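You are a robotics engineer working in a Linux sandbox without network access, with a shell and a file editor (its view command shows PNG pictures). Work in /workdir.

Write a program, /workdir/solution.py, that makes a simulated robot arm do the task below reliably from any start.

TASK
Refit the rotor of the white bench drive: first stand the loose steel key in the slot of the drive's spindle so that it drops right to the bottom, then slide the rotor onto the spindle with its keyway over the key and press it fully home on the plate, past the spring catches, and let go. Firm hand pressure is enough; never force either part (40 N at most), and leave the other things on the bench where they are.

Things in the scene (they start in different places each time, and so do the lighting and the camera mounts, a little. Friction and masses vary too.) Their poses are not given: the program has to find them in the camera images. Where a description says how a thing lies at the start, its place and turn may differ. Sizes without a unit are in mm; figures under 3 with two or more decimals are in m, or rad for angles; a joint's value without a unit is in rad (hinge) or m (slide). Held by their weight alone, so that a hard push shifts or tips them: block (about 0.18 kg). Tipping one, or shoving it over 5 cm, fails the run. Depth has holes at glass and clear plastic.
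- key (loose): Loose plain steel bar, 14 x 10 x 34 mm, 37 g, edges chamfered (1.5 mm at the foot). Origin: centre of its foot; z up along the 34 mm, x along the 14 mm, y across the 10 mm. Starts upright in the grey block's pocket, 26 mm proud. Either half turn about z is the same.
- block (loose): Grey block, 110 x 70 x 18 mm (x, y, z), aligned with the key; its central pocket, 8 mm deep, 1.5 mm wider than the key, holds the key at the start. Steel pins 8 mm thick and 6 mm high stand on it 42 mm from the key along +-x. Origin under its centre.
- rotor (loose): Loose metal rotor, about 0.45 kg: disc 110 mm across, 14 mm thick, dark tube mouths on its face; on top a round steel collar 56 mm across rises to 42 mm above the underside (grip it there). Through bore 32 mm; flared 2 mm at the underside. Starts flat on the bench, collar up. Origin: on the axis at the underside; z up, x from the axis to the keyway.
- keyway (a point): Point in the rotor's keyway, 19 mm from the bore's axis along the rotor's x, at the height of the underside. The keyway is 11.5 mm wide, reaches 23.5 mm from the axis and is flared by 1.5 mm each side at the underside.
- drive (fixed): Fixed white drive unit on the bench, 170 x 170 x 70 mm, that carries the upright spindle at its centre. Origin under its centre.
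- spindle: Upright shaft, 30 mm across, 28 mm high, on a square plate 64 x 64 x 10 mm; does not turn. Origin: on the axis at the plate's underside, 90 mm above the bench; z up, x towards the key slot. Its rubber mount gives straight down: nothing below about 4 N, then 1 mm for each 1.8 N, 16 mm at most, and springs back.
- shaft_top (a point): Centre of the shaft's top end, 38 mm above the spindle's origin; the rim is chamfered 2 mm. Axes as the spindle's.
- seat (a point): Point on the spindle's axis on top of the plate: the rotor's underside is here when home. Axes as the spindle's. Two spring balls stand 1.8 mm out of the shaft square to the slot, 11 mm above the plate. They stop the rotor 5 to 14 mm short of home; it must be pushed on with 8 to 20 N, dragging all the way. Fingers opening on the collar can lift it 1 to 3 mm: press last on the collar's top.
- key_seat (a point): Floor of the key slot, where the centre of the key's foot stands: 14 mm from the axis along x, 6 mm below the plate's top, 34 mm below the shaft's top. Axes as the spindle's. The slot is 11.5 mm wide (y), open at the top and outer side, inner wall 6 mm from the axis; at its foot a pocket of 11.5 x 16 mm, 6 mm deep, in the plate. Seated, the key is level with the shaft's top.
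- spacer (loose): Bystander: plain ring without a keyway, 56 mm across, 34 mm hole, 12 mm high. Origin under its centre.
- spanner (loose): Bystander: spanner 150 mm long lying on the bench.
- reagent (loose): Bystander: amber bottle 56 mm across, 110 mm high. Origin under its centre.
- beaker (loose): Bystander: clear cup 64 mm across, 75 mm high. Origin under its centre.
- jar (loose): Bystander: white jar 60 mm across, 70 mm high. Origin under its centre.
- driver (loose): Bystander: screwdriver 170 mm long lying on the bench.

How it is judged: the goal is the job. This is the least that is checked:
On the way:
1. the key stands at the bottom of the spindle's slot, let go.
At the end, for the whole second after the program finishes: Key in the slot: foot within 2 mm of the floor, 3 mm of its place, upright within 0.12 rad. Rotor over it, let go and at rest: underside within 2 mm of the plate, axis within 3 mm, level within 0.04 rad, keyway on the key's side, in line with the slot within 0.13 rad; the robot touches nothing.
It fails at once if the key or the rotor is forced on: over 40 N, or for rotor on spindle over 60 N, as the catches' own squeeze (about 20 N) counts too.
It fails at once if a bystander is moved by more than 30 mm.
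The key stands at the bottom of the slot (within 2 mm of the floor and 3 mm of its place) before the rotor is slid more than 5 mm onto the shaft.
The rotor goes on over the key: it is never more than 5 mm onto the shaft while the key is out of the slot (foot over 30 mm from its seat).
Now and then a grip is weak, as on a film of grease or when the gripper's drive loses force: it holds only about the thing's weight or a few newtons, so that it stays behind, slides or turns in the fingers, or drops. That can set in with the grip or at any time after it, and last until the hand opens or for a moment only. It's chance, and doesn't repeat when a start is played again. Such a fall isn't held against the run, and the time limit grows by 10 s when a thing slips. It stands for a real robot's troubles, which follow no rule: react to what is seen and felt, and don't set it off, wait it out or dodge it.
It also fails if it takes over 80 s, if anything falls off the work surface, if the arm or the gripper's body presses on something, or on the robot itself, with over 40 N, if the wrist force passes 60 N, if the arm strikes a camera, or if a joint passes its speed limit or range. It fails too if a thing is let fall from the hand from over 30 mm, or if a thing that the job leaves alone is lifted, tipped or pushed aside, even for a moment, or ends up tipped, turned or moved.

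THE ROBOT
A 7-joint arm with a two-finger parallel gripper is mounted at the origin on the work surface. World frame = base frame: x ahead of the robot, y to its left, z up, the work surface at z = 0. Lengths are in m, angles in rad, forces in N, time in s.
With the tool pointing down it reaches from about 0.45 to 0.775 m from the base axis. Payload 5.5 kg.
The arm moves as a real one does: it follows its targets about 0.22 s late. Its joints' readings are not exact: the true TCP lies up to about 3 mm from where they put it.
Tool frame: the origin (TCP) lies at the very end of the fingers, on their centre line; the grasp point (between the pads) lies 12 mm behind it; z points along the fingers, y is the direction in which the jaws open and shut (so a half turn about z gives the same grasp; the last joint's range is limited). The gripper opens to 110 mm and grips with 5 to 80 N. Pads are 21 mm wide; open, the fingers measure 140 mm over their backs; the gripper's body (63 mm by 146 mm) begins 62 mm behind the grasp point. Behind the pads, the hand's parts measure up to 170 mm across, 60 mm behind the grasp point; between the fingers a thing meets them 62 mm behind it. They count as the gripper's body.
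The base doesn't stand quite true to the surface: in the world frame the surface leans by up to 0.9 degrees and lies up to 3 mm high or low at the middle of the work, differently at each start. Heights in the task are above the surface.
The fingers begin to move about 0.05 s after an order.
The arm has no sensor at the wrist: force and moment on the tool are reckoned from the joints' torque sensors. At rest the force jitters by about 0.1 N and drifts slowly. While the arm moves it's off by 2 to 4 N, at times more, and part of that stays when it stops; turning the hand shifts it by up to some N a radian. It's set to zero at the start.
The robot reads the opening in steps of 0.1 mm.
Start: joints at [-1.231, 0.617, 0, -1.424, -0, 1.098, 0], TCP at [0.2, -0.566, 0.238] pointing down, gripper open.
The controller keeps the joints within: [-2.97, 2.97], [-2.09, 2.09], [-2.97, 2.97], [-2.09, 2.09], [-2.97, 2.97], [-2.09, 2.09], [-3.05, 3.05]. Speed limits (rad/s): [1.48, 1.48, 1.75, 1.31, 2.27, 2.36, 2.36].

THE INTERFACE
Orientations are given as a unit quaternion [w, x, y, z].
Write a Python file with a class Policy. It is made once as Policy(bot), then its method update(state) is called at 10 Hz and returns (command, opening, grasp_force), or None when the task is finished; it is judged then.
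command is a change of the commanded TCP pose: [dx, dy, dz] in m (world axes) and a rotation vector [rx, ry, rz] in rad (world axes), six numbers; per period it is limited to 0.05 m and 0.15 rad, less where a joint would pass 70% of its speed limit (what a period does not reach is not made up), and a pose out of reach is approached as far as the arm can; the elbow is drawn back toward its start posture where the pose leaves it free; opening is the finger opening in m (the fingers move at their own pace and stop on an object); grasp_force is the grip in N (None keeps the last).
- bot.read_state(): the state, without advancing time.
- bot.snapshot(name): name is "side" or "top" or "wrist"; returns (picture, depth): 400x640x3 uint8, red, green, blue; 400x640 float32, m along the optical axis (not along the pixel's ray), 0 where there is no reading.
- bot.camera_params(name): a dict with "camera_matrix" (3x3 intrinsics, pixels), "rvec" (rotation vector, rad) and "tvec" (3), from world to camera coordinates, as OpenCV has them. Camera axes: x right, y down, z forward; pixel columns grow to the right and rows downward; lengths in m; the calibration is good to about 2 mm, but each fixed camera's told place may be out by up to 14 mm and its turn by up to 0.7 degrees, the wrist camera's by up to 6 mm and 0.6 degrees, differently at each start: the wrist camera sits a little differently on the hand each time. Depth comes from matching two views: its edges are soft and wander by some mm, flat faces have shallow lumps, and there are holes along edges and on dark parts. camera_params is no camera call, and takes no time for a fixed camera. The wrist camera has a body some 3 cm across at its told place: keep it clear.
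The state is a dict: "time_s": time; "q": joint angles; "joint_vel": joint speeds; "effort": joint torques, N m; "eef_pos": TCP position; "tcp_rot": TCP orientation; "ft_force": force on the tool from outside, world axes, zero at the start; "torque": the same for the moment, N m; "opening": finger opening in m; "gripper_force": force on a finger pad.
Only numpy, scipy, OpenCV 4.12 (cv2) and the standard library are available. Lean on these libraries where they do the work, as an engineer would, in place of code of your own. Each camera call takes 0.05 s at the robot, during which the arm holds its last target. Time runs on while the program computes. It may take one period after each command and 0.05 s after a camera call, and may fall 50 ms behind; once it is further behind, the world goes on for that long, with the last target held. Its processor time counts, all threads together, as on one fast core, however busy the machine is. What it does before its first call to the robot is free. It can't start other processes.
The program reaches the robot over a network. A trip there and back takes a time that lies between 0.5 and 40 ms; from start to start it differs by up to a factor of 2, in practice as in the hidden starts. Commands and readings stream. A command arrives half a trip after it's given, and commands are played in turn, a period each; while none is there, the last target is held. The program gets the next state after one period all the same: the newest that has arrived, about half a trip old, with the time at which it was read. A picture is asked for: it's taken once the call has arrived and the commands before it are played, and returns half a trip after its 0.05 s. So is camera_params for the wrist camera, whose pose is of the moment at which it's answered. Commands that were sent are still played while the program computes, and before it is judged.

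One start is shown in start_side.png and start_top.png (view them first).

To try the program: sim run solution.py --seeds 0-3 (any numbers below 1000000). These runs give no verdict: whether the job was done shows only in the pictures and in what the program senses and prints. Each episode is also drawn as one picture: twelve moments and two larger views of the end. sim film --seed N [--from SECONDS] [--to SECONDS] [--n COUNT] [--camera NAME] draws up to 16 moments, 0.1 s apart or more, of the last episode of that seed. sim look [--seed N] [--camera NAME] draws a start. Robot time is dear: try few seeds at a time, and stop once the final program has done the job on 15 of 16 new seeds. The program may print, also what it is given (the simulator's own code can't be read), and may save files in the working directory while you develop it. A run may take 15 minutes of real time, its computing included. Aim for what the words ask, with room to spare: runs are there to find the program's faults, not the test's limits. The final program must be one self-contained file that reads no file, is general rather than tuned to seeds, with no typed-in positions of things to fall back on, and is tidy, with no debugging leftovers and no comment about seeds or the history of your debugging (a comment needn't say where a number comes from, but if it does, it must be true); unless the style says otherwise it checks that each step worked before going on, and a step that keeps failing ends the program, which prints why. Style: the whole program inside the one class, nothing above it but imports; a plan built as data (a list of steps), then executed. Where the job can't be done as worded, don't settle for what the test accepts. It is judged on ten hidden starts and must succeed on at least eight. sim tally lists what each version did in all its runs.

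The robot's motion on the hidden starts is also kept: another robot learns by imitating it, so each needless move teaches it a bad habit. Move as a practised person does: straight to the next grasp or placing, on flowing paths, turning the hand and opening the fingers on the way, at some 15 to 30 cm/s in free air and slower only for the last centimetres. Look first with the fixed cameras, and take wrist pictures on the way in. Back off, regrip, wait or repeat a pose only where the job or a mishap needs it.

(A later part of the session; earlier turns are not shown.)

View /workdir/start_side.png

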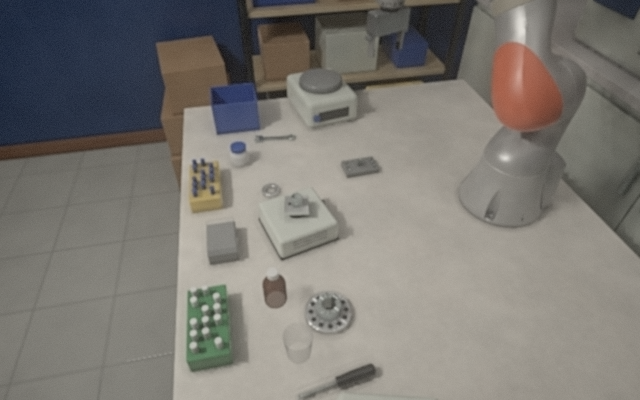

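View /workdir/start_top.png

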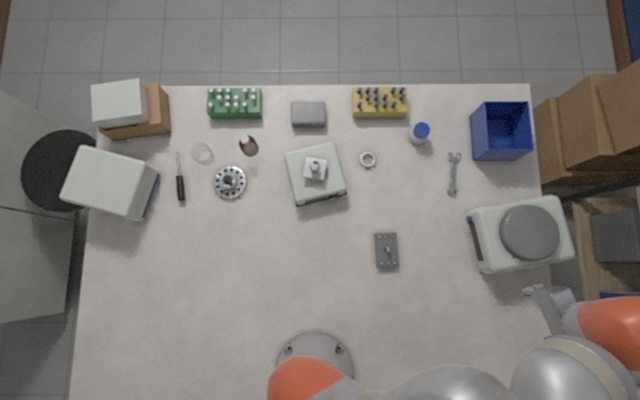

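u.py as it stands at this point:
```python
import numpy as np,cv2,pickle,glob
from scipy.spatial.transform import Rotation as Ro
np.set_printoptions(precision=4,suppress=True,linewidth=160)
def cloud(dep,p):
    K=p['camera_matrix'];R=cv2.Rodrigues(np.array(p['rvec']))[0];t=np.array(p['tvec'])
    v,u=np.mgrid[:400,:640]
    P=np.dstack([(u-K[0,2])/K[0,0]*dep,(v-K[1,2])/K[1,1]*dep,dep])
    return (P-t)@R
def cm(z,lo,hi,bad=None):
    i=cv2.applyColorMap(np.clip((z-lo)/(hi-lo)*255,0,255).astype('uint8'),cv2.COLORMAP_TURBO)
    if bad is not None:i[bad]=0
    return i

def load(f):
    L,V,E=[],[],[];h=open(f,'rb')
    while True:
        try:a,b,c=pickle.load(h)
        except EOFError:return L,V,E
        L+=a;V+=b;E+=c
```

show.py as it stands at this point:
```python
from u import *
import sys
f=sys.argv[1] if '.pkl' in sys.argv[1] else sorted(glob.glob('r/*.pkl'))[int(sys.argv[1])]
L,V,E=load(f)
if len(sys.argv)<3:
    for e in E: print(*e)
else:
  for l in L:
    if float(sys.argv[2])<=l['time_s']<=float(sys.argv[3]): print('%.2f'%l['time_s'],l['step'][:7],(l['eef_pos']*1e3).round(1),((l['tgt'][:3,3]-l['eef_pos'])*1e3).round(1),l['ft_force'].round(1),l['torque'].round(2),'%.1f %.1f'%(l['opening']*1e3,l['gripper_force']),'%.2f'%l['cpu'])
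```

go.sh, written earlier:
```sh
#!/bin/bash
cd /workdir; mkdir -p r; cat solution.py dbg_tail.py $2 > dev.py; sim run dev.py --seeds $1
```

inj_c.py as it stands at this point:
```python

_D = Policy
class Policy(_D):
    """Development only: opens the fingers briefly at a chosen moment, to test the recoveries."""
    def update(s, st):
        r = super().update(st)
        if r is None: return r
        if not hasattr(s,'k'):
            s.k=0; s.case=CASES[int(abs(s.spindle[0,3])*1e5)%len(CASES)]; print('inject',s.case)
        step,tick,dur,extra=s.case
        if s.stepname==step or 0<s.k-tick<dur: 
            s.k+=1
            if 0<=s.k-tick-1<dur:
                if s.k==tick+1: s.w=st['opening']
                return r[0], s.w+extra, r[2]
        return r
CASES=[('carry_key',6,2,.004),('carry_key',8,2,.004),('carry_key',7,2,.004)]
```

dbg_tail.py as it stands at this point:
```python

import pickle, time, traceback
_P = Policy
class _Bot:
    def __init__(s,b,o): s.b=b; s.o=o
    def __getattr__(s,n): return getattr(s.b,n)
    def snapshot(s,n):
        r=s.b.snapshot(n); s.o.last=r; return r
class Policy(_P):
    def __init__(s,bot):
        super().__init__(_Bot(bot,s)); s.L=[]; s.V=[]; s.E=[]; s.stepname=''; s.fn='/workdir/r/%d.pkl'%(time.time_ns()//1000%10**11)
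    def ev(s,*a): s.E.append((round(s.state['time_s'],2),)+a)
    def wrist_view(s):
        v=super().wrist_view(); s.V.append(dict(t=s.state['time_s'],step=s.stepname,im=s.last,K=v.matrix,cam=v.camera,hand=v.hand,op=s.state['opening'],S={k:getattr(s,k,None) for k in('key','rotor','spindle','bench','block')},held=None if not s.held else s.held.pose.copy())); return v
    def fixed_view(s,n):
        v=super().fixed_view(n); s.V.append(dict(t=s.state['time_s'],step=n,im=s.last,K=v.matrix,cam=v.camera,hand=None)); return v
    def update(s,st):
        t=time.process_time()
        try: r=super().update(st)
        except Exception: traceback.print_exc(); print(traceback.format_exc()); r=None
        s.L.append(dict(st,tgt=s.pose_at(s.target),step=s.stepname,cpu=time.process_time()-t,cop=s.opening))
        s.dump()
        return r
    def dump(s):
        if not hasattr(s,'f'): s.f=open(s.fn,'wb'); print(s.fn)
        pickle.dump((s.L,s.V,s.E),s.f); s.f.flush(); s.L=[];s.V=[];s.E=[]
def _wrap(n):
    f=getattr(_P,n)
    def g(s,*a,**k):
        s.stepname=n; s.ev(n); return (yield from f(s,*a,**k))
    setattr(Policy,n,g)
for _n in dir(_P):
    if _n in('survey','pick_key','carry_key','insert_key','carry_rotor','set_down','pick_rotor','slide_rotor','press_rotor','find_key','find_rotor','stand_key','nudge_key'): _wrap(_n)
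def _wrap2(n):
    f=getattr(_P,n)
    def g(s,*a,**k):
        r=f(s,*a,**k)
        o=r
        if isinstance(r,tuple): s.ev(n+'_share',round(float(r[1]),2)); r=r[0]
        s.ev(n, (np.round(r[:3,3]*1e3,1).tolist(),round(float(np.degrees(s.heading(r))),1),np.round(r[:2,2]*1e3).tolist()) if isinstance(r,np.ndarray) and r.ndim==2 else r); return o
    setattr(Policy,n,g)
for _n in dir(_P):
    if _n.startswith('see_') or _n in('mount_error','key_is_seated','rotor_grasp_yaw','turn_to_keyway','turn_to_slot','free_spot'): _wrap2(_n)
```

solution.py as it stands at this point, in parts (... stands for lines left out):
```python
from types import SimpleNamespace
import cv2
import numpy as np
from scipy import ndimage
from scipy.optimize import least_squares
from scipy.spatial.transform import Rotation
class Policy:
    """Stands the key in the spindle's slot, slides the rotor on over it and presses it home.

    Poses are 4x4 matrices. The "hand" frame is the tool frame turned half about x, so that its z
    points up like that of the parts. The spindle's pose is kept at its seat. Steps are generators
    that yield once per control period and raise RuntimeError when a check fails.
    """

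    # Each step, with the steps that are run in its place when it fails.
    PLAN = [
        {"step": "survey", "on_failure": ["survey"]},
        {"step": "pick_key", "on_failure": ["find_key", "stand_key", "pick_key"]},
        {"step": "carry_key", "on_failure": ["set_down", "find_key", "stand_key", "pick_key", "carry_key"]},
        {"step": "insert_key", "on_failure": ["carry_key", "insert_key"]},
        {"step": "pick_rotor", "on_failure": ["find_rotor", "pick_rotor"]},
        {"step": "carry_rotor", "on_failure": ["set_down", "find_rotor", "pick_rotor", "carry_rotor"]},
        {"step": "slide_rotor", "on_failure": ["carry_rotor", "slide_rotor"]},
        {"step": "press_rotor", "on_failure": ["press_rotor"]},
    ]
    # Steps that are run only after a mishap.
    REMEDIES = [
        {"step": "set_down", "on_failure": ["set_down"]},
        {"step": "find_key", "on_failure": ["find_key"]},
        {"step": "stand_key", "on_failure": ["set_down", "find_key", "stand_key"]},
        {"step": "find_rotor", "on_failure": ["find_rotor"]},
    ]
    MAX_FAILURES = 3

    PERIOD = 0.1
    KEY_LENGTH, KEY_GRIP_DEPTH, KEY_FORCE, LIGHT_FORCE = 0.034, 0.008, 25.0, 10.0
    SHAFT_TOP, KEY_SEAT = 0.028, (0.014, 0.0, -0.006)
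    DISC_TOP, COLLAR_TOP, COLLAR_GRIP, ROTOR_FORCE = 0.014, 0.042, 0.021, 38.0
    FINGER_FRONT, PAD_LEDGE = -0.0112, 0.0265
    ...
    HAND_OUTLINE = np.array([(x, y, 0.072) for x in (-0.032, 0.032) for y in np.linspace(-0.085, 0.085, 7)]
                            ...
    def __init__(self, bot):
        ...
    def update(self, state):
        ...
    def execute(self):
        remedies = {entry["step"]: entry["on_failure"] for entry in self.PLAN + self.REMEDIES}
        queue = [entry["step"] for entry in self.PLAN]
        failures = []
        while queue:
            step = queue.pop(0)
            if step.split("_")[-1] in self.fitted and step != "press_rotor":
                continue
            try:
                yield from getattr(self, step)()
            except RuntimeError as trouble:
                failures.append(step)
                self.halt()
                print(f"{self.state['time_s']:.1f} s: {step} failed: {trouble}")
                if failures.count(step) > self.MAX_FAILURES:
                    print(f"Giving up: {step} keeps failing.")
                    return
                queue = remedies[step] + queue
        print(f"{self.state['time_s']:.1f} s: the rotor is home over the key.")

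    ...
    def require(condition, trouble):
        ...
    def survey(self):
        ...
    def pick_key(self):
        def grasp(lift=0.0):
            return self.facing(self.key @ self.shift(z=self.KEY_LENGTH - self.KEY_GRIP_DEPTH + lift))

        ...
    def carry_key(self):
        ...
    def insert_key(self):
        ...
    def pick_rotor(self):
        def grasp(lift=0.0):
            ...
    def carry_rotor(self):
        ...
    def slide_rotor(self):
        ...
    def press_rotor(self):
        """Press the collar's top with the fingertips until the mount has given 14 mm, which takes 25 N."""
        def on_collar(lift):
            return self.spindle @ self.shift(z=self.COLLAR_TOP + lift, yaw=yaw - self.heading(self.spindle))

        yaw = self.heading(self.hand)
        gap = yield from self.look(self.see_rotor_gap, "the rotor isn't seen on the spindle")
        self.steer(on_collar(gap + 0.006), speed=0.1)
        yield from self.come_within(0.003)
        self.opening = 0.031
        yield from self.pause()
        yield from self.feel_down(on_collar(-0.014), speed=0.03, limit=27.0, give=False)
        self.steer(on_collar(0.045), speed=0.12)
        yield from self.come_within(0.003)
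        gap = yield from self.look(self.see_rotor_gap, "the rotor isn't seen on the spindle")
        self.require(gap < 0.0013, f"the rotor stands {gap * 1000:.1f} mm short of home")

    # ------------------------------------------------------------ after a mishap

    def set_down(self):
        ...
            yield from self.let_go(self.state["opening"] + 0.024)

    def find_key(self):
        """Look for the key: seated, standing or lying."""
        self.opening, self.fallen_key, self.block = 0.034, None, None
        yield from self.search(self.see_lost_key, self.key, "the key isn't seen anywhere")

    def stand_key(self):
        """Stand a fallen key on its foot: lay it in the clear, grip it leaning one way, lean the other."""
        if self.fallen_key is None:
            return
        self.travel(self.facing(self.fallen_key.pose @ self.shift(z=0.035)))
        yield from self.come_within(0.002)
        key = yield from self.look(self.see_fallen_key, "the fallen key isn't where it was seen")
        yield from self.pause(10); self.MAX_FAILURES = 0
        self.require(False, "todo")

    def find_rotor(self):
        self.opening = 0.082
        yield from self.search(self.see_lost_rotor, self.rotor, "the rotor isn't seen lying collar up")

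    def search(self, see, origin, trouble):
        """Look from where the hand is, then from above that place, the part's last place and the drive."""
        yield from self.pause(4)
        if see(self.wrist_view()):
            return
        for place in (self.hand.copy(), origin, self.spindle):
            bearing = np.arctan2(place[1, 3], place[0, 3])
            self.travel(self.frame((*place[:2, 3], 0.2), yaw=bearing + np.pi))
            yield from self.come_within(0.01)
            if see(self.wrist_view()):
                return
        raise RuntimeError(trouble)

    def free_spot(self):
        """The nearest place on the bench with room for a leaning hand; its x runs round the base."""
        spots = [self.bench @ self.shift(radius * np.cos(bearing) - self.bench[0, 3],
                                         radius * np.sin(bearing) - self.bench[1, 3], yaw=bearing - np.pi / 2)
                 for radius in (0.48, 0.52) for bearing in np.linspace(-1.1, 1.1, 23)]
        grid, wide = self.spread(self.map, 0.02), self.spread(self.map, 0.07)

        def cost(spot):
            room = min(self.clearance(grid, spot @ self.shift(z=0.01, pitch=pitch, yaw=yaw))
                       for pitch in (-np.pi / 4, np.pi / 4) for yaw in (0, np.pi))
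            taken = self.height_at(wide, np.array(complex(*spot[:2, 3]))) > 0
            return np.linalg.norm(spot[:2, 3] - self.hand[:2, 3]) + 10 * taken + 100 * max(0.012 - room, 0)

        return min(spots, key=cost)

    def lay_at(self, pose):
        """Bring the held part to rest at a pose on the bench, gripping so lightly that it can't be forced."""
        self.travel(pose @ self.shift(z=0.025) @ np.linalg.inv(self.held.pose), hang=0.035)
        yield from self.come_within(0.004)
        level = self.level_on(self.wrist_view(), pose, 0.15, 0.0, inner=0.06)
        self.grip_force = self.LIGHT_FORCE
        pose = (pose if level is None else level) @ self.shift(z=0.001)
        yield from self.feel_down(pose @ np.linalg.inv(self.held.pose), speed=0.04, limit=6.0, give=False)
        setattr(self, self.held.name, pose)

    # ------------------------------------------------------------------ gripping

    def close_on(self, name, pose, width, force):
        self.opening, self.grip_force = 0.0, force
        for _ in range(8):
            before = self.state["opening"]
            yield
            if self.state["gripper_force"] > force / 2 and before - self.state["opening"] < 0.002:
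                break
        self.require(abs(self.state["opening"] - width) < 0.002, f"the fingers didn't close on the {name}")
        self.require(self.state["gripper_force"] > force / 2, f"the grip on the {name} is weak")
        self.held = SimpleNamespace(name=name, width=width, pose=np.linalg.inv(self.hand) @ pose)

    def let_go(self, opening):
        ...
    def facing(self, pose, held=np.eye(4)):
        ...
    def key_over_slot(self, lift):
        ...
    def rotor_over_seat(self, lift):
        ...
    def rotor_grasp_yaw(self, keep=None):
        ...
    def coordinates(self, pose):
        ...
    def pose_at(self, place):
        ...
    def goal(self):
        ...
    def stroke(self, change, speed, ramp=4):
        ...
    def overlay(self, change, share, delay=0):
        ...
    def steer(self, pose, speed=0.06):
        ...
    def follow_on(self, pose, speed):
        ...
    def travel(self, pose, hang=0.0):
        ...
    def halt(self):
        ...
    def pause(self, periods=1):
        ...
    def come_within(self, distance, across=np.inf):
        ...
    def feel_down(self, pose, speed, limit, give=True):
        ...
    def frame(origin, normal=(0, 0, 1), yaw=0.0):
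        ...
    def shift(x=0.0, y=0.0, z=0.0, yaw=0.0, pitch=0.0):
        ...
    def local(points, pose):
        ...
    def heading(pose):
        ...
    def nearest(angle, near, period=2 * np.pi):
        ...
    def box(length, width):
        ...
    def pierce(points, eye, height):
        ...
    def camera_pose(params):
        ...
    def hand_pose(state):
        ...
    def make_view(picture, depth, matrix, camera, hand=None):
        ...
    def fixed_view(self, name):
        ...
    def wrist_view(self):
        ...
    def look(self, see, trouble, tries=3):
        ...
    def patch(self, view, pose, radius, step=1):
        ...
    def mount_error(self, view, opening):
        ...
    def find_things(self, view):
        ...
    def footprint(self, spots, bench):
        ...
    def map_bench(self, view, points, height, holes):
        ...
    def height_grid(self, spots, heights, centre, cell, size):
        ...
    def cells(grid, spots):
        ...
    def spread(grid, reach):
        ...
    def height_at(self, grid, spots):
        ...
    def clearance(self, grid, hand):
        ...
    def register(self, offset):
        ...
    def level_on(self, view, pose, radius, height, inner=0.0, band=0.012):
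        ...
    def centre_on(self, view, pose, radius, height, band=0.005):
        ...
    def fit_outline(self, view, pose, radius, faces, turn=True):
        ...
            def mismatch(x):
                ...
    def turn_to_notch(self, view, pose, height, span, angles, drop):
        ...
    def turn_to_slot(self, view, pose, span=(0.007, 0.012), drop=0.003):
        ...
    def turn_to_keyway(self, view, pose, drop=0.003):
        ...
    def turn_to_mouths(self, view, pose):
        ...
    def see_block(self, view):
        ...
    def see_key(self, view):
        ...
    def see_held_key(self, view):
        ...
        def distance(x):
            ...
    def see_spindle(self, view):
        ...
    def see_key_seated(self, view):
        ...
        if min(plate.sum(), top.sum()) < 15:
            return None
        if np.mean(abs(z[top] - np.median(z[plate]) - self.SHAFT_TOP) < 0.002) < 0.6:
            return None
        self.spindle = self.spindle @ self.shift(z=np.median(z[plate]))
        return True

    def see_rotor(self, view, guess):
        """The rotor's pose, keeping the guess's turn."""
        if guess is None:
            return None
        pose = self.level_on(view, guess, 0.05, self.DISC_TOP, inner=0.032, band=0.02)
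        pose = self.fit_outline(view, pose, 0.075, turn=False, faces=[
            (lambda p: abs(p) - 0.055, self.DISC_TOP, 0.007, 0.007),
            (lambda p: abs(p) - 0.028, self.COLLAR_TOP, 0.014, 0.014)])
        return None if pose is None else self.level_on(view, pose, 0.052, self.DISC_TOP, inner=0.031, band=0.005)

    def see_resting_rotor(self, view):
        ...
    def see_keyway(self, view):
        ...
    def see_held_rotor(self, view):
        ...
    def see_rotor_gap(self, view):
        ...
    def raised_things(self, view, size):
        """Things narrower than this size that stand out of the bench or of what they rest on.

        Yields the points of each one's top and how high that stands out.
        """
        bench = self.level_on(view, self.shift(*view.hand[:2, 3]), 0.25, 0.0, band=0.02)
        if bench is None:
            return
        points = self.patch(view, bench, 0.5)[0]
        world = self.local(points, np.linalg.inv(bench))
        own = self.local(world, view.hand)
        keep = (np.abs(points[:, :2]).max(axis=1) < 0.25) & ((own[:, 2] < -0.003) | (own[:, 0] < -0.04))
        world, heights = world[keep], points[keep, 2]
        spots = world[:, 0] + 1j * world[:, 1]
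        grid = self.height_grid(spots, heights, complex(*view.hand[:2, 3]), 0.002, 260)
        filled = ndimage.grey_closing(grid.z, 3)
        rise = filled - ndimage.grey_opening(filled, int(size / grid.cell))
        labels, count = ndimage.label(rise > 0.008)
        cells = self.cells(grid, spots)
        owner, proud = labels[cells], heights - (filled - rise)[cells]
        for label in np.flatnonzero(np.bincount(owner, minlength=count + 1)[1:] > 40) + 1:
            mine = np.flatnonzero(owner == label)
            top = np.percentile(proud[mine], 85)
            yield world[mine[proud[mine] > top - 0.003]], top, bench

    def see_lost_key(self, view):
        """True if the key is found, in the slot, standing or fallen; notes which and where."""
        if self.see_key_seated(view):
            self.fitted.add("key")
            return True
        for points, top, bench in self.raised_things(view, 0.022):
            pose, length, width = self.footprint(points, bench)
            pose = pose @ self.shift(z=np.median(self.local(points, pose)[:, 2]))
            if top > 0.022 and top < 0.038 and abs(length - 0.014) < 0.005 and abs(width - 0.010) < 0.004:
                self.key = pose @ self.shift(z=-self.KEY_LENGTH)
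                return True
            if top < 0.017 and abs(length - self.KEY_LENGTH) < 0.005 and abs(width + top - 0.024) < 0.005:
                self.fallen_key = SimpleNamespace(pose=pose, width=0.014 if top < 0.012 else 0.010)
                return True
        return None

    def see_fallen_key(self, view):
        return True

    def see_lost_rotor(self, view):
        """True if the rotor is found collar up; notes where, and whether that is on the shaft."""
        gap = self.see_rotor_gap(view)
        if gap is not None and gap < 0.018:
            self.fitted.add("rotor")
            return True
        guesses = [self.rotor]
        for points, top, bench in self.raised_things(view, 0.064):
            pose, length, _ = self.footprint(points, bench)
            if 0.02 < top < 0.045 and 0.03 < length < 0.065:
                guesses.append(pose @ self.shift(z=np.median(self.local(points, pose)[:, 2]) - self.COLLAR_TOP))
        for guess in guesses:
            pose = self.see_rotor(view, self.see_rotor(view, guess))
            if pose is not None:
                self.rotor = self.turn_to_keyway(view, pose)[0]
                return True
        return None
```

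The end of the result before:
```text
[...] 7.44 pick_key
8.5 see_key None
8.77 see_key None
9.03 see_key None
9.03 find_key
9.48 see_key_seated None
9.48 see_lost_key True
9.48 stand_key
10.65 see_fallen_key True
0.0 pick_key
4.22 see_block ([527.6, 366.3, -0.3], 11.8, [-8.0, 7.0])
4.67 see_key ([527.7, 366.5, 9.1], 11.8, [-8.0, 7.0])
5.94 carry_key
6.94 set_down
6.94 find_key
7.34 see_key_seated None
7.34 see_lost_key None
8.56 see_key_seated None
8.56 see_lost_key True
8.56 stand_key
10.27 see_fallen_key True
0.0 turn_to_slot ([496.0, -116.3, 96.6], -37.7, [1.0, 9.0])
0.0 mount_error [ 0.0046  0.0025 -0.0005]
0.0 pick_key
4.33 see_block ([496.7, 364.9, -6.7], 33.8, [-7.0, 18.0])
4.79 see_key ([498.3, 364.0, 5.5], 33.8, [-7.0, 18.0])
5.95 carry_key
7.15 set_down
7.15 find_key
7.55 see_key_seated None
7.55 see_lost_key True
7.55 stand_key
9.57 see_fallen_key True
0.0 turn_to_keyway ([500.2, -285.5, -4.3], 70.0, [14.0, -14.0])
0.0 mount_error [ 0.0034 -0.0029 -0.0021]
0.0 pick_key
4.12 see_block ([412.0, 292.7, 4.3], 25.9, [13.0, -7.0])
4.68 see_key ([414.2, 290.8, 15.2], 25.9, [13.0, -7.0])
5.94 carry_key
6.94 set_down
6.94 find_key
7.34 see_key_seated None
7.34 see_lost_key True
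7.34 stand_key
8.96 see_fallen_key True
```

```bash
cd /workdir; python3 -c "
from u import *
rows=[]
for f in sorted(glob.glob('r/*.pkl'))[-4:]:
    L,V,E=load(f);v=V[-1];im,d=v['im'];P=cloud(d,dict(camera_matrix=v['K'],rvec=cv2.Rodrigues(v['cam'][:3,:3].T)[0],tvec=-v['cam'][:3,:3].T@v['cam'][:3,3]));z=v['hand'][2,3]-.035
    a=[w for w in V if w['step']=='find_key'][0]
    rows.append(np.hstack([cv2.resize(a['im'][0][...,::-1],(768,480))]+[cv2.resize(x[175:255,295:375],None,fx=6,fy=6,interpolation=i) for x,i in ((cv2.convertScaleAbs(im[...,::-1],alpha=1.5),cv2.INTER_CUBIC),(cm(P[...,2],z-.016,z+.003,d==0),cv2.INTER_NEAREST))]))
cv2.imwrite('m.png',np.vstack(rows))"
```

View /workdir/m.png

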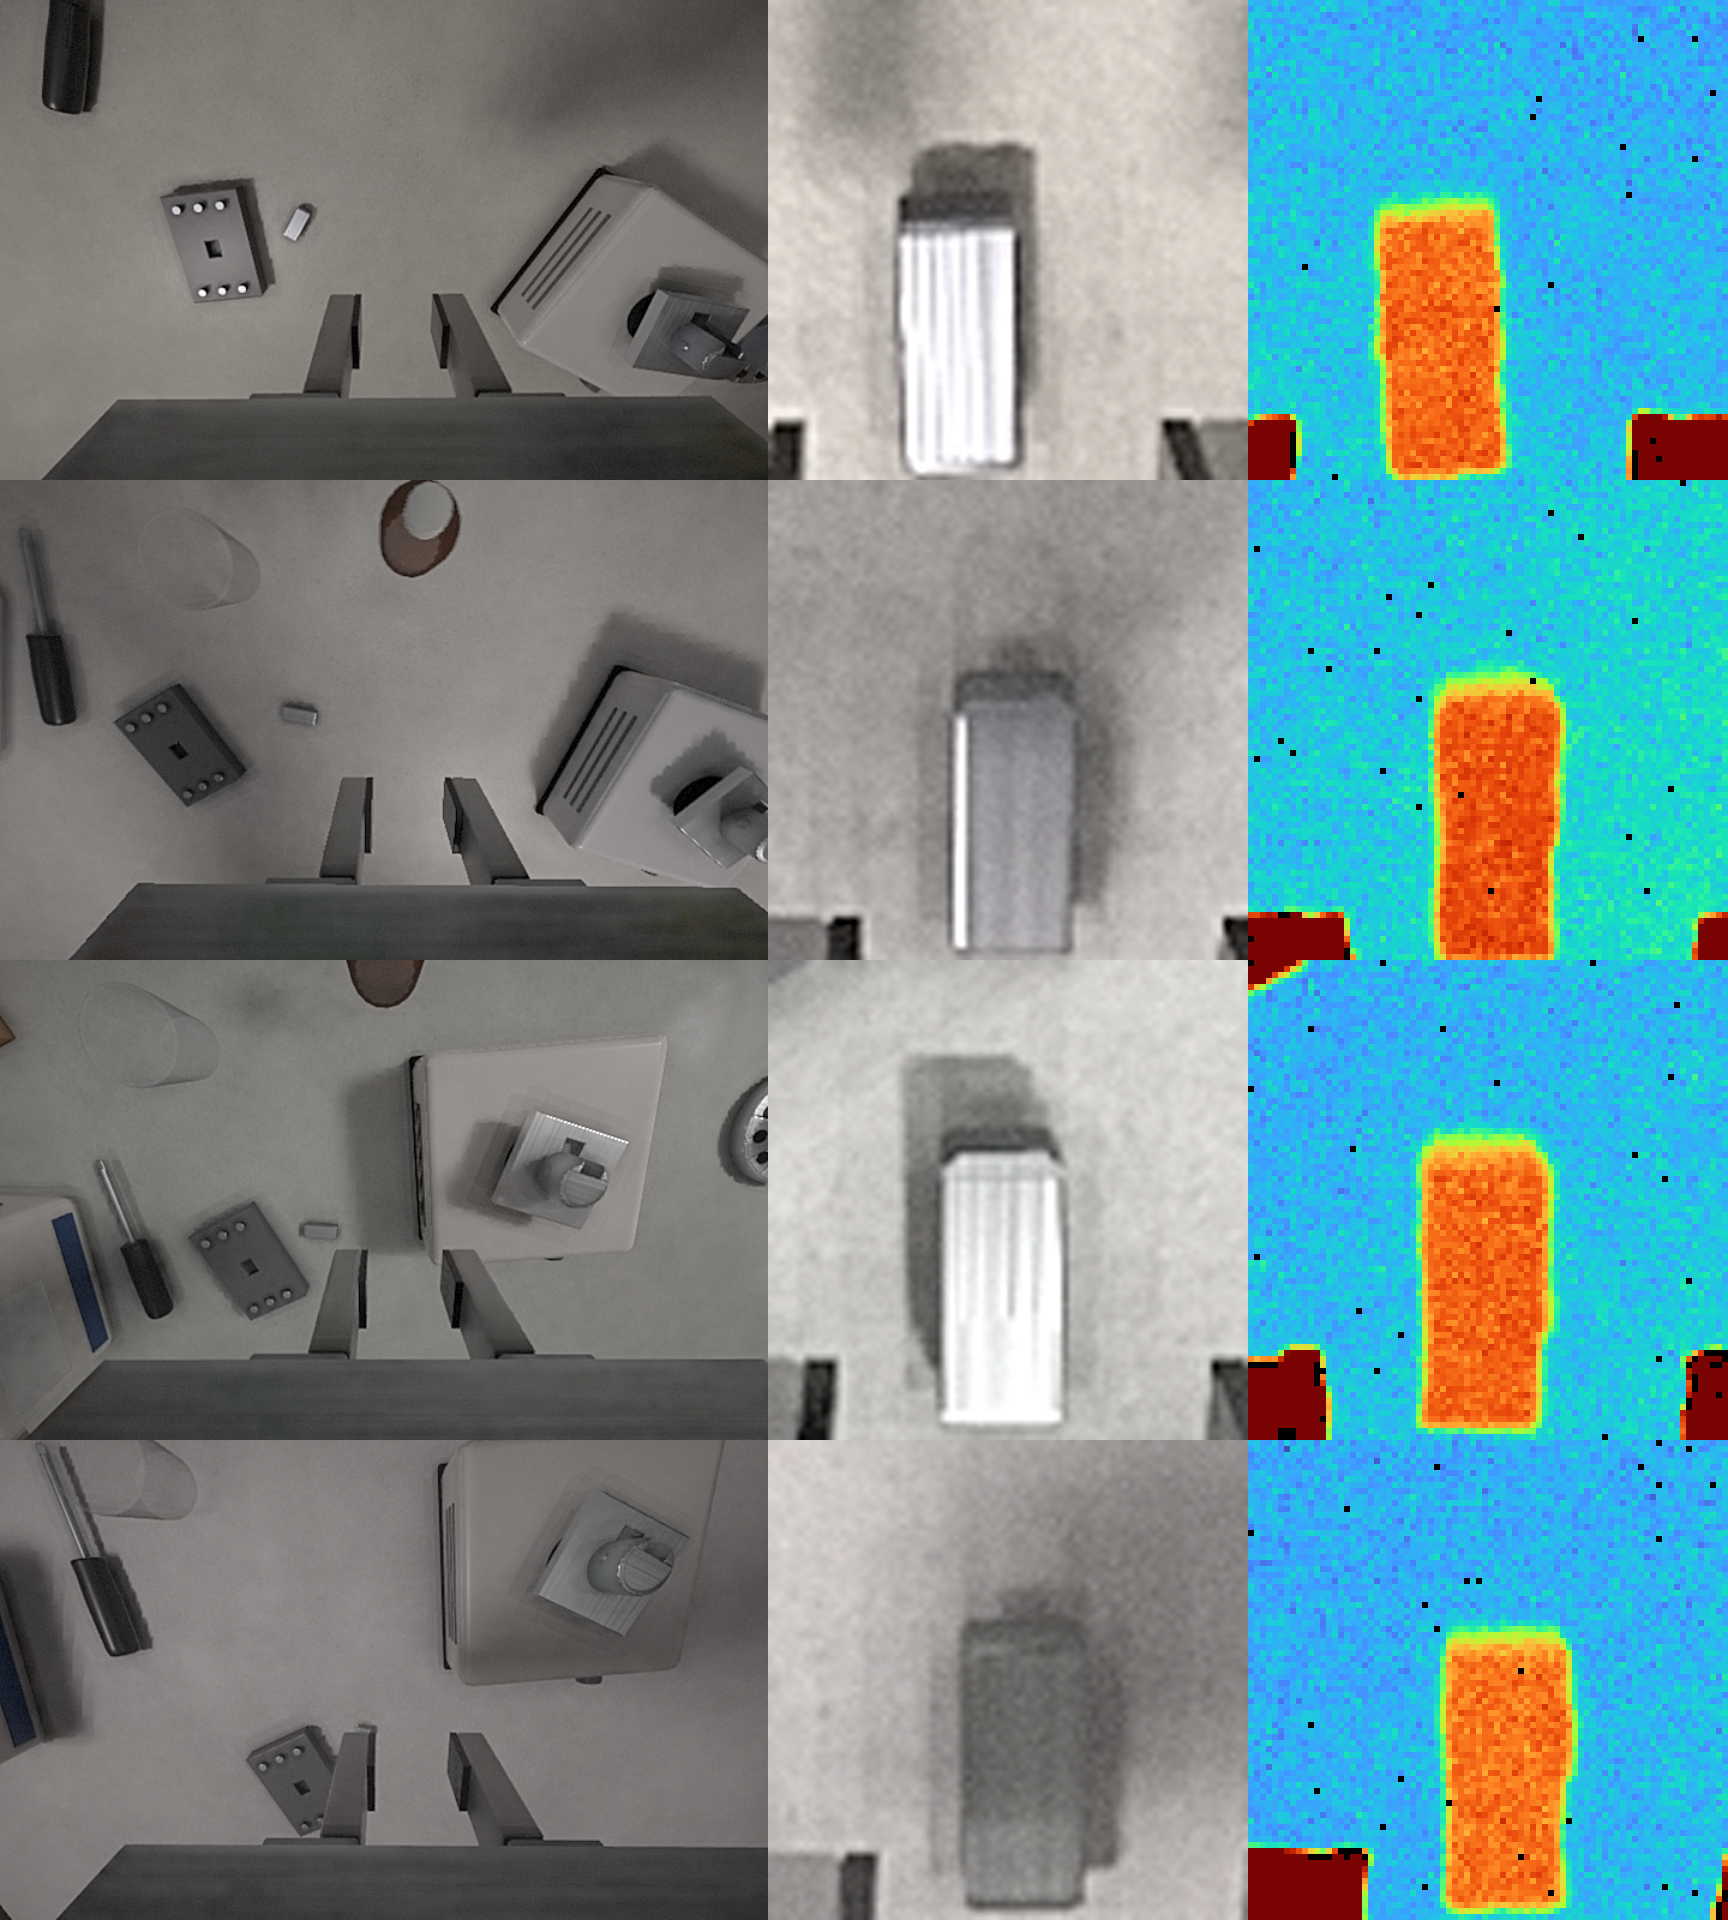

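```bash
cd /workdir; cat > a5.py <<'E'
from u import *
from solution import Policy
S=Policy(None);rows=[]
for f in sorted(glob.glob('r/*.pkl'))[-4:]:
    L,V,E=load(f);v=V[-1];w=S.make_view(*v['im'],v['K'],v['cam'],v['hand'])
    P=S.centre_on(w,v['hand']@S.shift(z=-.035),.03,0);P=S.fit_outline(w,P,.035,[(S.box(.034,.014),0,.005,.005)])
    q=S.patch(w,P,.03)[0]*1e3;m=(abs(q[:,1])<4)&(q[:,2]>-6)
    print([round(float(np.median(q[m&(abs(q[:,0]-s)<.5),2])),1) for s in list(range(-17,-10))+list(range(11,18))])
    I=np.zeros((300,900,3),'u1');m=abs(q[:,1])<4
    I[50]=80;I[:,450-340]=80;I[:,450+340]=80
    for a in q[m]: cv2.circle(I,(int(450+20*a[0]),int(50-20*a[2])),1,(255,255,255))
    rows.append(I)
cv2.imwrite('m.png',np.vstack(rows))
E
python3 a5.py
```

View /workdir/m.png

```text
[-2.9, -1.6, 0.3, 0.4, 0.0, 0.0, -0.2, 0.2, -0.1, 0.4, 0.2, -0.2, -1.0, -2.4]
[-3.6, -0.8, -0.2, -0.0, 0.3, 0.1, 0.0, -0.0, -0.1, 0.1, 0.3, 0.4, -0.7, -1.7]
[-4.1, -1.5, -0.5, 0.1, -0.4, 0.2, 0.3, 0.3, 0.1, -0.2, 0.3, 0.3, -0.2, -1.6]
[-3.9, -2.8, -0.7, -0.2, 0.1, 0.2, -0.2, 0.2, 0.1, 0.2, -0.1, -0.4, -1.2, -2.2]
```

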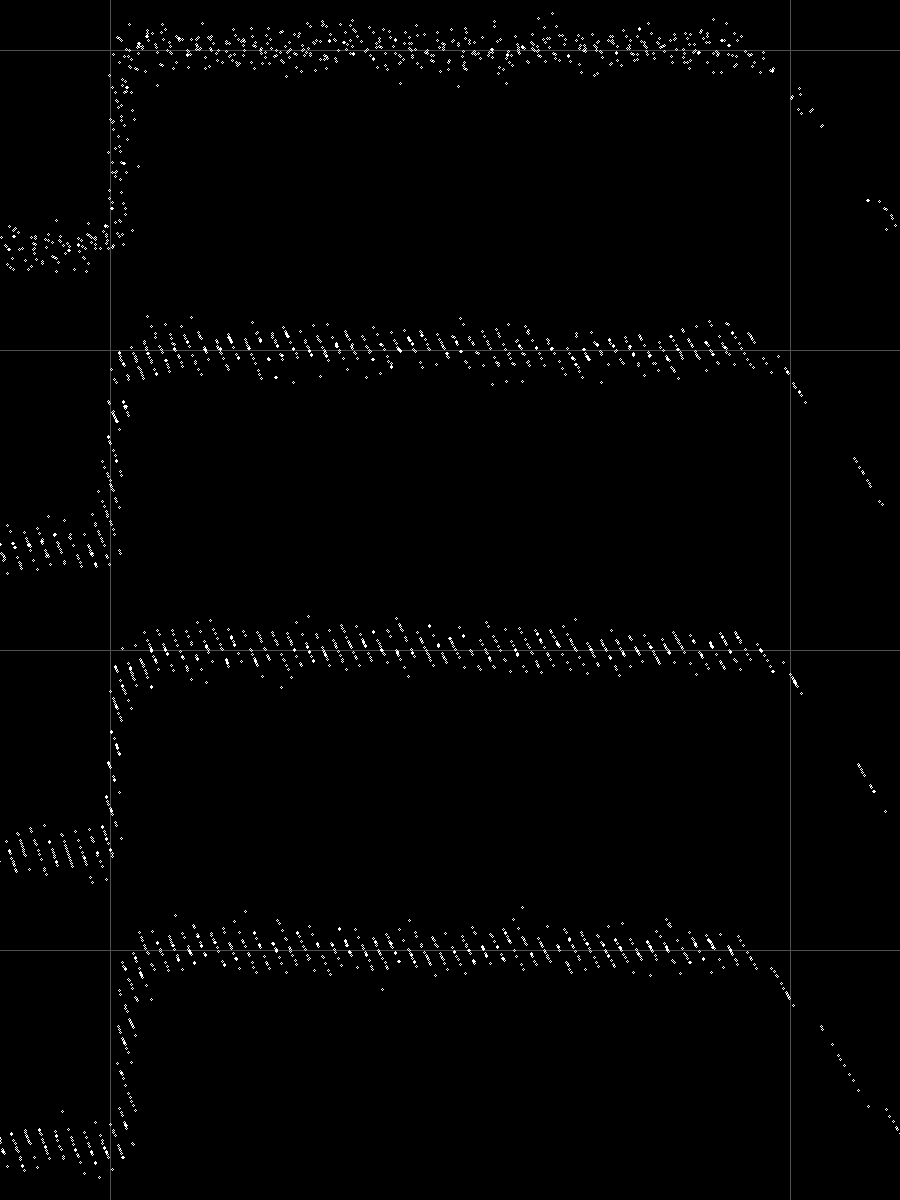

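```bash
cd /workdir; cat > ed.py <<'E'
s=open('solution.py').read()
def R(a,b):
    global s
    assert s.count(a)>=1,a
    s=s.replace(a,b)
def between(a,b,new):
    global s
    i=s.index(a);j=s.index(b,i);s=s[:i]+new+s[j:]
def save(): open('solution.py','w').write(s)
E
python3 - <<'E'
from ed import R,between,save
between("    # Each step, with","    MAX_FAILURES",'''    # The steps in order, each with the steps that are run in its place when it fails.
    # A step is skipped once the part that it moves is found to be on the spindle.
    PLAN = [
        {"step": "survey", "moves": None, "on_failure": ["survey"]},
        {"step": "pick_key", "moves": "key", "on_failure": ["find_key", "stand_key", "pick_key"]},
        {"step": "carry_key", "moves": "key",
         "on_failure": ["set_down", "find_key", "stand_key", "pick_key", "carry_key"]},
        {"step": "insert_key", "moves": "key", "on_failure": ["carry_key", "insert_key"]},
        {"step": "pick_rotor", "moves": "rotor", "on_failure": ["find_rotor", "pick_rotor"]},
        {"step": "carry_rotor", "moves": "rotor",
         "on_failure": ["set_down", "find_rotor", "pick_rotor", "carry_rotor"]},
        {"step": "slide_rotor", "moves": "rotor", "on_failure": ["carry_rotor", "slide_rotor"]},
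        {"step": "press_rotor", "moves": None, "on_failure": ["press_rotor"]},
        {"step": "inspect", "moves": None, "on_failure": ["inspect"]},
    ]
    # Steps that are run only after a mishap.
    REMEDIES = [
        {"step": "set_down", "moves": None, "on_failure": ["set_down"]},
        {"step": "find_key", "moves": None, "on_failure": ["find_key"]},
        {"step": "stand_key", "moves": "key", "on_failure": ["set_down", "find_key", "stand_key"]},
        {"step": "find_rotor", "moves": None, "on_failure": ["find_rotor"]},
    ]
''')
R('''remedies = {entry["step"]: entry["on_failure"] for''','''entries = {entry["step"]: entry for''')
R('''if step.split("_")[-1] in self.fitted and step != "press_rotor":''','''if entries[step]["moves"] in self.fitted:''')
R("remedies[step] +",'entries[step]["on_failure"] +')
R('''            return self.facing(self.key @ self.shift(z=self.KEY_LENGTH - self.KEY_GRIP_DEPTH + lift))
''','''            height, foot = self.KEY_LENGTH - self.KEY_GRIP_DEPTH, self.local(self.key[:3, 3], self.spindle)
            if np.hypot(*foot[:2]) < 0.035:
                height = max(height, self.SHAFT_TOP + 0.001 - foot[2])
            return self.facing(self.key @ self.shift(z=height + lift))
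''')
R('''short of home")
''','''short of home")

    def inspect(self):
        yield from self.look(self.see_key_in_rotor, "the key isn't seen standing in the keyway")
''')
between("    def stand_key(self)","    def find_rotor",'''    def stand_key(self):
        """Stand a fallen key on its foot: lay it in the clear, grip it leaning one way, lean the other."""
        key = self.fallen_key
        if key is None:
            return
        self.travel(self.facing(key.pose @ self.shift(z=0.05)))
        yield from self.come_within(0.005)
        key.pose = yield from self.look(self.see_fallen_key, "the fallen key isn't where it was seen")
        grasp, width = self.fallen_key_grasp(self.view)
        self.opening = width + 0.012
        self.steer(grasp @ self.shift(z=0.025), speed=0.1)
        self.follow_on(grasp, speed=0.05)
        yield from self.come_within(0.001)
        yield from self.close_on("key", key.pose, width, self.KEY_FORCE)
        yield from self.lay_at(self.facing(self.free_spot(), self.held.pose))
        yield from self.let_go(width + 0.024)

        key.pose = self.key
        along = key.pose if (self.hand[:3, 0] @ key.pose[:3, 0]) > 0 else key.pose @ self.shift(yaw=np.pi)
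        self.travel(along @ self.shift(-self.mount[0, 3], -self.mount[1, 3], 0.022))
        yield from self.come_within(0.002)
        self.opening, taper = key.width + 0.02, 0.0
        for _ in range(5):
            key.pose = yield from self.look(self.see_fallen_key, "the key isn't where it was laid")
            taper += self.end_taper(self.view)
            yield from self.pause()
        bench = key.pose if taper < 0 else key.pose @ self.shift(yaw=np.pi)
        foot = bench @ self.shift(x=-self.KEY_LENGTH / 2, z=key.height / 2, pitch=np.pi / 2)
        grasp = (bench @ self.shift(x=-0.002, z=0.0095, pitch=np.pi / 4)
                 @ self.shift(yaw=0.0 if bench[:3, 0] @ along[:3, 0] > 0 else np.pi))
        self.steer(self.shift(z=0.015) @ grasp, speed=0.15)
        self.follow_on(grasp, speed=0.05)
        yield from self.come_within(0.001)
        yield from self.close_on("key", foot, key.width, self.KEY_FORCE)
        stand = bench @ self.shift(z=0.0008) @ np.linalg.inv(self.held.pose)
        self.steer(self.shift(z=0.015) @ grasp, speed=0.1)
        self.follow_on(self.shift(z=0.015) @ stand, speed=0.1)
        yield from self.come_within(0.003)
        self.grip_force = self.LIGHT_FORCE
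        yield from self.feel_down(stand, speed=0.03, limit=6.0, give=False)
        yield from self.let_go(0.034)
        self.key, self.fallen_key = bench @ self.shift(yaw=np.pi / 2 if key.width > key.height else 0.0), None
        self.steer(along @ self.shift(z=0.055), speed=0.1)
        yield from self.come_within(0.02)

    def fallen_key_grasp(self, view):
        """An upright grasp on the fallen key that leaves the fingers and the hand clear, and its width."""
        key, grid = self.fallen_key, self.spread(self.map, 0.005)
        points = self.patch(view, key.pose, 0.05)[0]
        for yaw, width in ((0.0, key.width), (np.pi / 2, self.KEY_LENGTH)):
            for x, z in ((0, 0.003), (0.006, 0.003), (-0.006, 0.003), (0, key.height - 0.003)):
                offset = self.shift(yaw=yaw) @ self.shift(x=x, z=z)
                near = self.local(points, offset)
                blocked = ((abs(near[:, 0]) < 0.012) & (abs(abs(near[:, 1]) - width / 2 - 0.014) < 0.009)
                           & (near[:, 2] > -0.0005) & (near[:, 2] < 0.035))
                grasp = self.facing(key.pose @ offset)
                if blocked.sum() < 15 and self.clearance(grid, grasp) > 0.002:
                    return grasp, width
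        raise RuntimeError("the fallen key lies where the fingers can't get at it")

''')
R('''            room = min(self.clearance(grid, spot @ self.shift(z=0.01, pitch=pitch, yaw=yaw))
                       for pitch in (-np.pi / 4, np.pi / 4) for yaw in (0, np.pi))
            taken = self.height_at(wide, np.array(complex(*spot[:2, 3]))) > 0
''','''            room = min(self.clearance(grid, spot @ self.shift(z=0.01, pitch=pitch) @ self.shift(yaw=yaw))
                       for pitch in (-np.pi / 4, np.pi / 4) for yaw in (0, np.pi))
            strip = complex(*spot[:2, 3]) + complex(*spot[:2, 0]) * np.array([0.0, -0.06, 0.06])
            taken = (self.height_at(wide, strip) > 0) @ [5, 1, 1]
''')
R('''        points = self.patch(view, bench, 0.5)[0]
        world = self.local(points, np.linalg.inv(bench))
        own = self.local(world, view.hand)
        keep = (np.abs(points[:, :2]).max(axis=1) < 0.25) & ((own[:, 2] < -0.003) | (own[:, 0] < -0.04))
        world, heights = world[keep], points[keep, 2]
''','''        own = self.local(view.cloud, np.linalg.inv(self.mount))[..., 2] > -0.003
        hidden = cv2.dilate((own & (view.depth > 0)).astype(np.uint8), np.ones((11, 11), np.uint8)) > 0
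        points = self.local(view.cloud[~hidden & (view.depth > 0)], np.linalg.inv(view.camera) @ bench)
        points = points[abs(points[:, :2]).max(axis=1) < 0.25]
        world, heights = self.local(points, np.linalg.inv(bench)), points[:, 2]
''')
between("        for points, top, bench in self.raised_things(view, 0.022)","    def see_lost_rotor",'''        points = self.patch(view, self.spindle @ self.shift(z=self.KEY_LENGTH), 0.04)[0]
        proud = points[(abs(points[:, 0] - 0.018) < 0.016) & (abs(points[:, 1]) < 0.004) & (abs(points[:, 2]) < 0.003)]
        if len(proud) > 60:
            self.key = self.spindle @ self.shift(np.median(proud[:, 0]), 0.0, np.median(proud[:, 2]))
            return True
        for points, top, bench in self.raised_things(view, 0.022):
            pose, length, width = self.footprint(points, bench)
            pose = pose @ self.shift(z=np.median(self.local(points, pose)[:, 2]))
            if 0.022 < top < 0.038 and abs(length - 0.014) < 0.005 and abs(width - 0.010) < 0.004:
                pose = pose @ self.shift(z=-self.KEY_LENGTH)
                if np.linalg.norm(pose[:3, 3] - self.key[:3, 3]) > 0.005:
                    self.key = pose
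                return True
            if top < 0.017 and abs(length - self.KEY_LENGTH) < 0.005 and abs(width + top - 0.024) < 0.005:
                height, width = (0.010, 0.014) if top < width else (0.014, 0.010)
                self.fallen_key = SimpleNamespace(pose=pose @ self.shift(z=-height), height=height, width=width)
                return True
        return None

    def see_fallen_key(self, view):
        """Pose of the middle of the fallen key's underside, x along its length."""
        key = self.fallen_key
        pose = self.centre_on(view, key.pose, 0.022, key.height, band=0.003)
        return self.fit_outline(view, pose, 0.04, [(self.box(self.KEY_LENGTH, key.width), key.height, 0.004, 0.004)])

    def end_taper(self, view):
        """How much more the fallen key's +x end is chamfered than its -x end, seen from straight above."""
        return 1.0

''')
R('''    def see_rotor(self, view, guess):''','''    def see_key_in_rotor(self, view):
        """True if the key's top shows at its seated height down the rotor's bore."""
        x, y, z = self.patch(view, self.spindle @ self.shift(z=self.SHAFT_TOP), 0.03)[0].T
        return np.sum((abs(x - 0.013) < 0.005) & (abs(y) < 0.004) & (abs(z) < 0.002)) > 20 or None

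    def see_rotor(self, view, guess):''')
R('''        self.opening, self.fallen_key, self.block''','''        self.opening, self.fallen_key, self.block''')
save()
E
sed -i "s/'turn_to_slot','free_spot'/'turn_to_slot','free_spot','end_taper'/" dbg_tail.py
mk(){ (cat inj.py; echo "CASES=$1") > inj_c.py; }; mk "[('carry_key',6,2,.004),('carry_key',8,2,.004),('carry_key',7,2,.004)]"
./go.sh 14-17 inj_c.py; python3 show.py -1 | grep -v turn_to
```

```text
seed 14: ran (47.92 s)
  peaks (forces smoothed over 0.04 s; joint_speed as a share of its limit): {'wrist_N': 23.24, 'joint_speed': 0.63}
  printed:
    /workdir/r/21959777053.pkl
    inject ('carry_key', 8, 2, 0.004)
    7.4 s: carry_key failed: the key slipped out of the fingers
    46.5 s: the rotor is home over the key.
seed 15: stopped at 9.17 s: the force at the wrist passed 60 N (9.17 s, 0.06 s of it while the program computed)
  peaks (forces smoothed over 0.04 s; joint_speed as a share of its limit): {'wrist_N': 61.09, 'joint_speed': 0.39}
  printed:
    /workdir/r/21959659748.pkl
    inject ('carry_key', 8, 2, 0.004)
    6.6 s: carry_key failed: the key slipped out of the fingers
seed 16: ran (45.9 s, 0.05 s of it while the program computed)
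  peaks (forces smoothed over 0.04 s; joint_speed as a share of its limit): {'wrist_N': 22.81, 'joint_speed': 0.55}
  printed:
    /workdir/r/21959659749.pkl
    inject ('carry_key', 6, 2, 0.004)
    6.9 s: carry_key failed: the key slipped out of the fingers
    44.5 s: the rotor is home over the key.
seed 17: ran (14.12 s)
  peaks (forces smoothed over 0.04 s; joint_speed as a share of its limit): {'wrist_N': 36.68, 'joint_speed': 0.48}
  printed:
    /workdir/r/21959699358.pkl
    inject ('carry_key', 8, 2, 0.004)
    7.2 s: carry_key failed: the key slipped out of the fingers
    9.8 s: pick_key failed: the fingers didn't close on the key
    10.5 s: pick_key failed: the fingers didn't close on the key
    12.1 s: pick_key failed: the fingers didn't close on the key
    12.8 s: pick_key failed: the fingers didn't close on the key
    Giving up: pick_key keeps failing.
seed 14 drawn, picture: /workdir/pics/film_24_14.png
seed 15 drawn, picture: /workdir/pics/film_24_15.png
seed 16 drawn, picture: /workdir/pics/film_24_16.png
seed 17 drawn, picture: /workdir/pics/film_24_17.png
4 run
0.0 survey
0.0 mount_error [0.0023 0.0022 0.0015]
0.0 pick_key
4.42 see_block ([424.0, 377.2, -2.3], 17.9, [-7.0, 5.0])
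4.97 see_key ([425.1, 376.8, 7.8], 17.9, [-7.0, 5.0])
6.23 carry_key
7.43 set_down
7.43 find_key
7.83 see_key_seated None
7.83 see_lost_key True
7.83 stand_key
9.49 see_fallen_key ([526.7, 276.9, -0.4], 146.0, [-7.0, 5.0])
11.15 free_spot ([259.3, -403.9, 2.9], -147.3, [-8.0, 8.0])
18.42 see_fallen_key ([259.4, -403.5, 1.6], 32.5, [-7.0, 11.0])
18.42 end_taper 1.0
18.57 see_fallen_key ([259.2, -403.6, 1.5], 32.0, [-7.0, 11.0])
18.57 end_taper 1.0
18.74 see_fallen_key ([259.2, -403.6, 1.6], 32.9, [-7.0, 11.0])
18.74 end_taper 1.0
18.9 see_fallen_key ([259.3, -403.6, 1.6], 32.3, [-7.0, 11.0])
18.9 end_taper 1.0
19.06 see_fallen_key ([259.4, -403.5, 1.6], 33.2, [-7.0, 11.0])
19.06 end_taper 1.0
27.72 pick_key
29.42 see_key ([256.0, -404.7, 0.4], -56.8, [-7.0, 11.0])
30.68 carry_key
33.17 see_spindle ([635.4, 106.2, 100.9], 22.1, [-5.0, 6.0])
33.17 see_held_key ([0.6, 0.0, -25.8], 0.0, [-7.0, 0.0])
33.74 see_spindle ([634.4, 103.6, 101.0], 22.1, [-6.0, 6.0])
33.74 see_held_key ([0.7, 0.0, -25.9], 0.0, [-8.0, 0.0])
33.74 insert_key
35.5 see_key_seated True
35.5 pick_rotor
35.5 rotor_grasp_yaw 2.833421717880575
37.46 see_rotor ([434.8, -244.3, 1.6], 40.7, [-6.0, 5.0])
37.46 see_resting_rotor ([434.8, -244.3, 1.6], 40.7, [-6.0, 5.0])
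37.72 see_rotor ([434.9, -244.9, 1.8], 40.7, [-6.0, 5.0])
37.72 see_resting_rotor ([434.9, -244.9, 1.8], 40.7, [-6.0, 5.0])
37.72 see_keyway ([434.9, -244.9, 1.8], 39.4, [-6.0, 5.0])
37.72 rotor_grasp_yaw 2.8286806020285162
39.08 carry_rotor
41.08 see_rotor ([628.1, 72.8, 140.1], 23.4, [3.0, -0.0])
41.08 see_held_rotor ([0.4, 0.1, -28.4], -121.0, [-10.0, -0.0])
41.08 slide_rotor
43.34 press_rotor
43.34 see_rotor ([635.7, 103.4, 100.7], 22.2, [-9.0, 4.0])
43.34 see_rotor_gap -0.0006114884402351309
46.5 see_rotor ([635.5, 103.6, 100.8], 22.2, [-10.0, 5.0])
46.5 see_rotor_gap -0.0005640353558709787
46.5 see_key_in_rotor True
```

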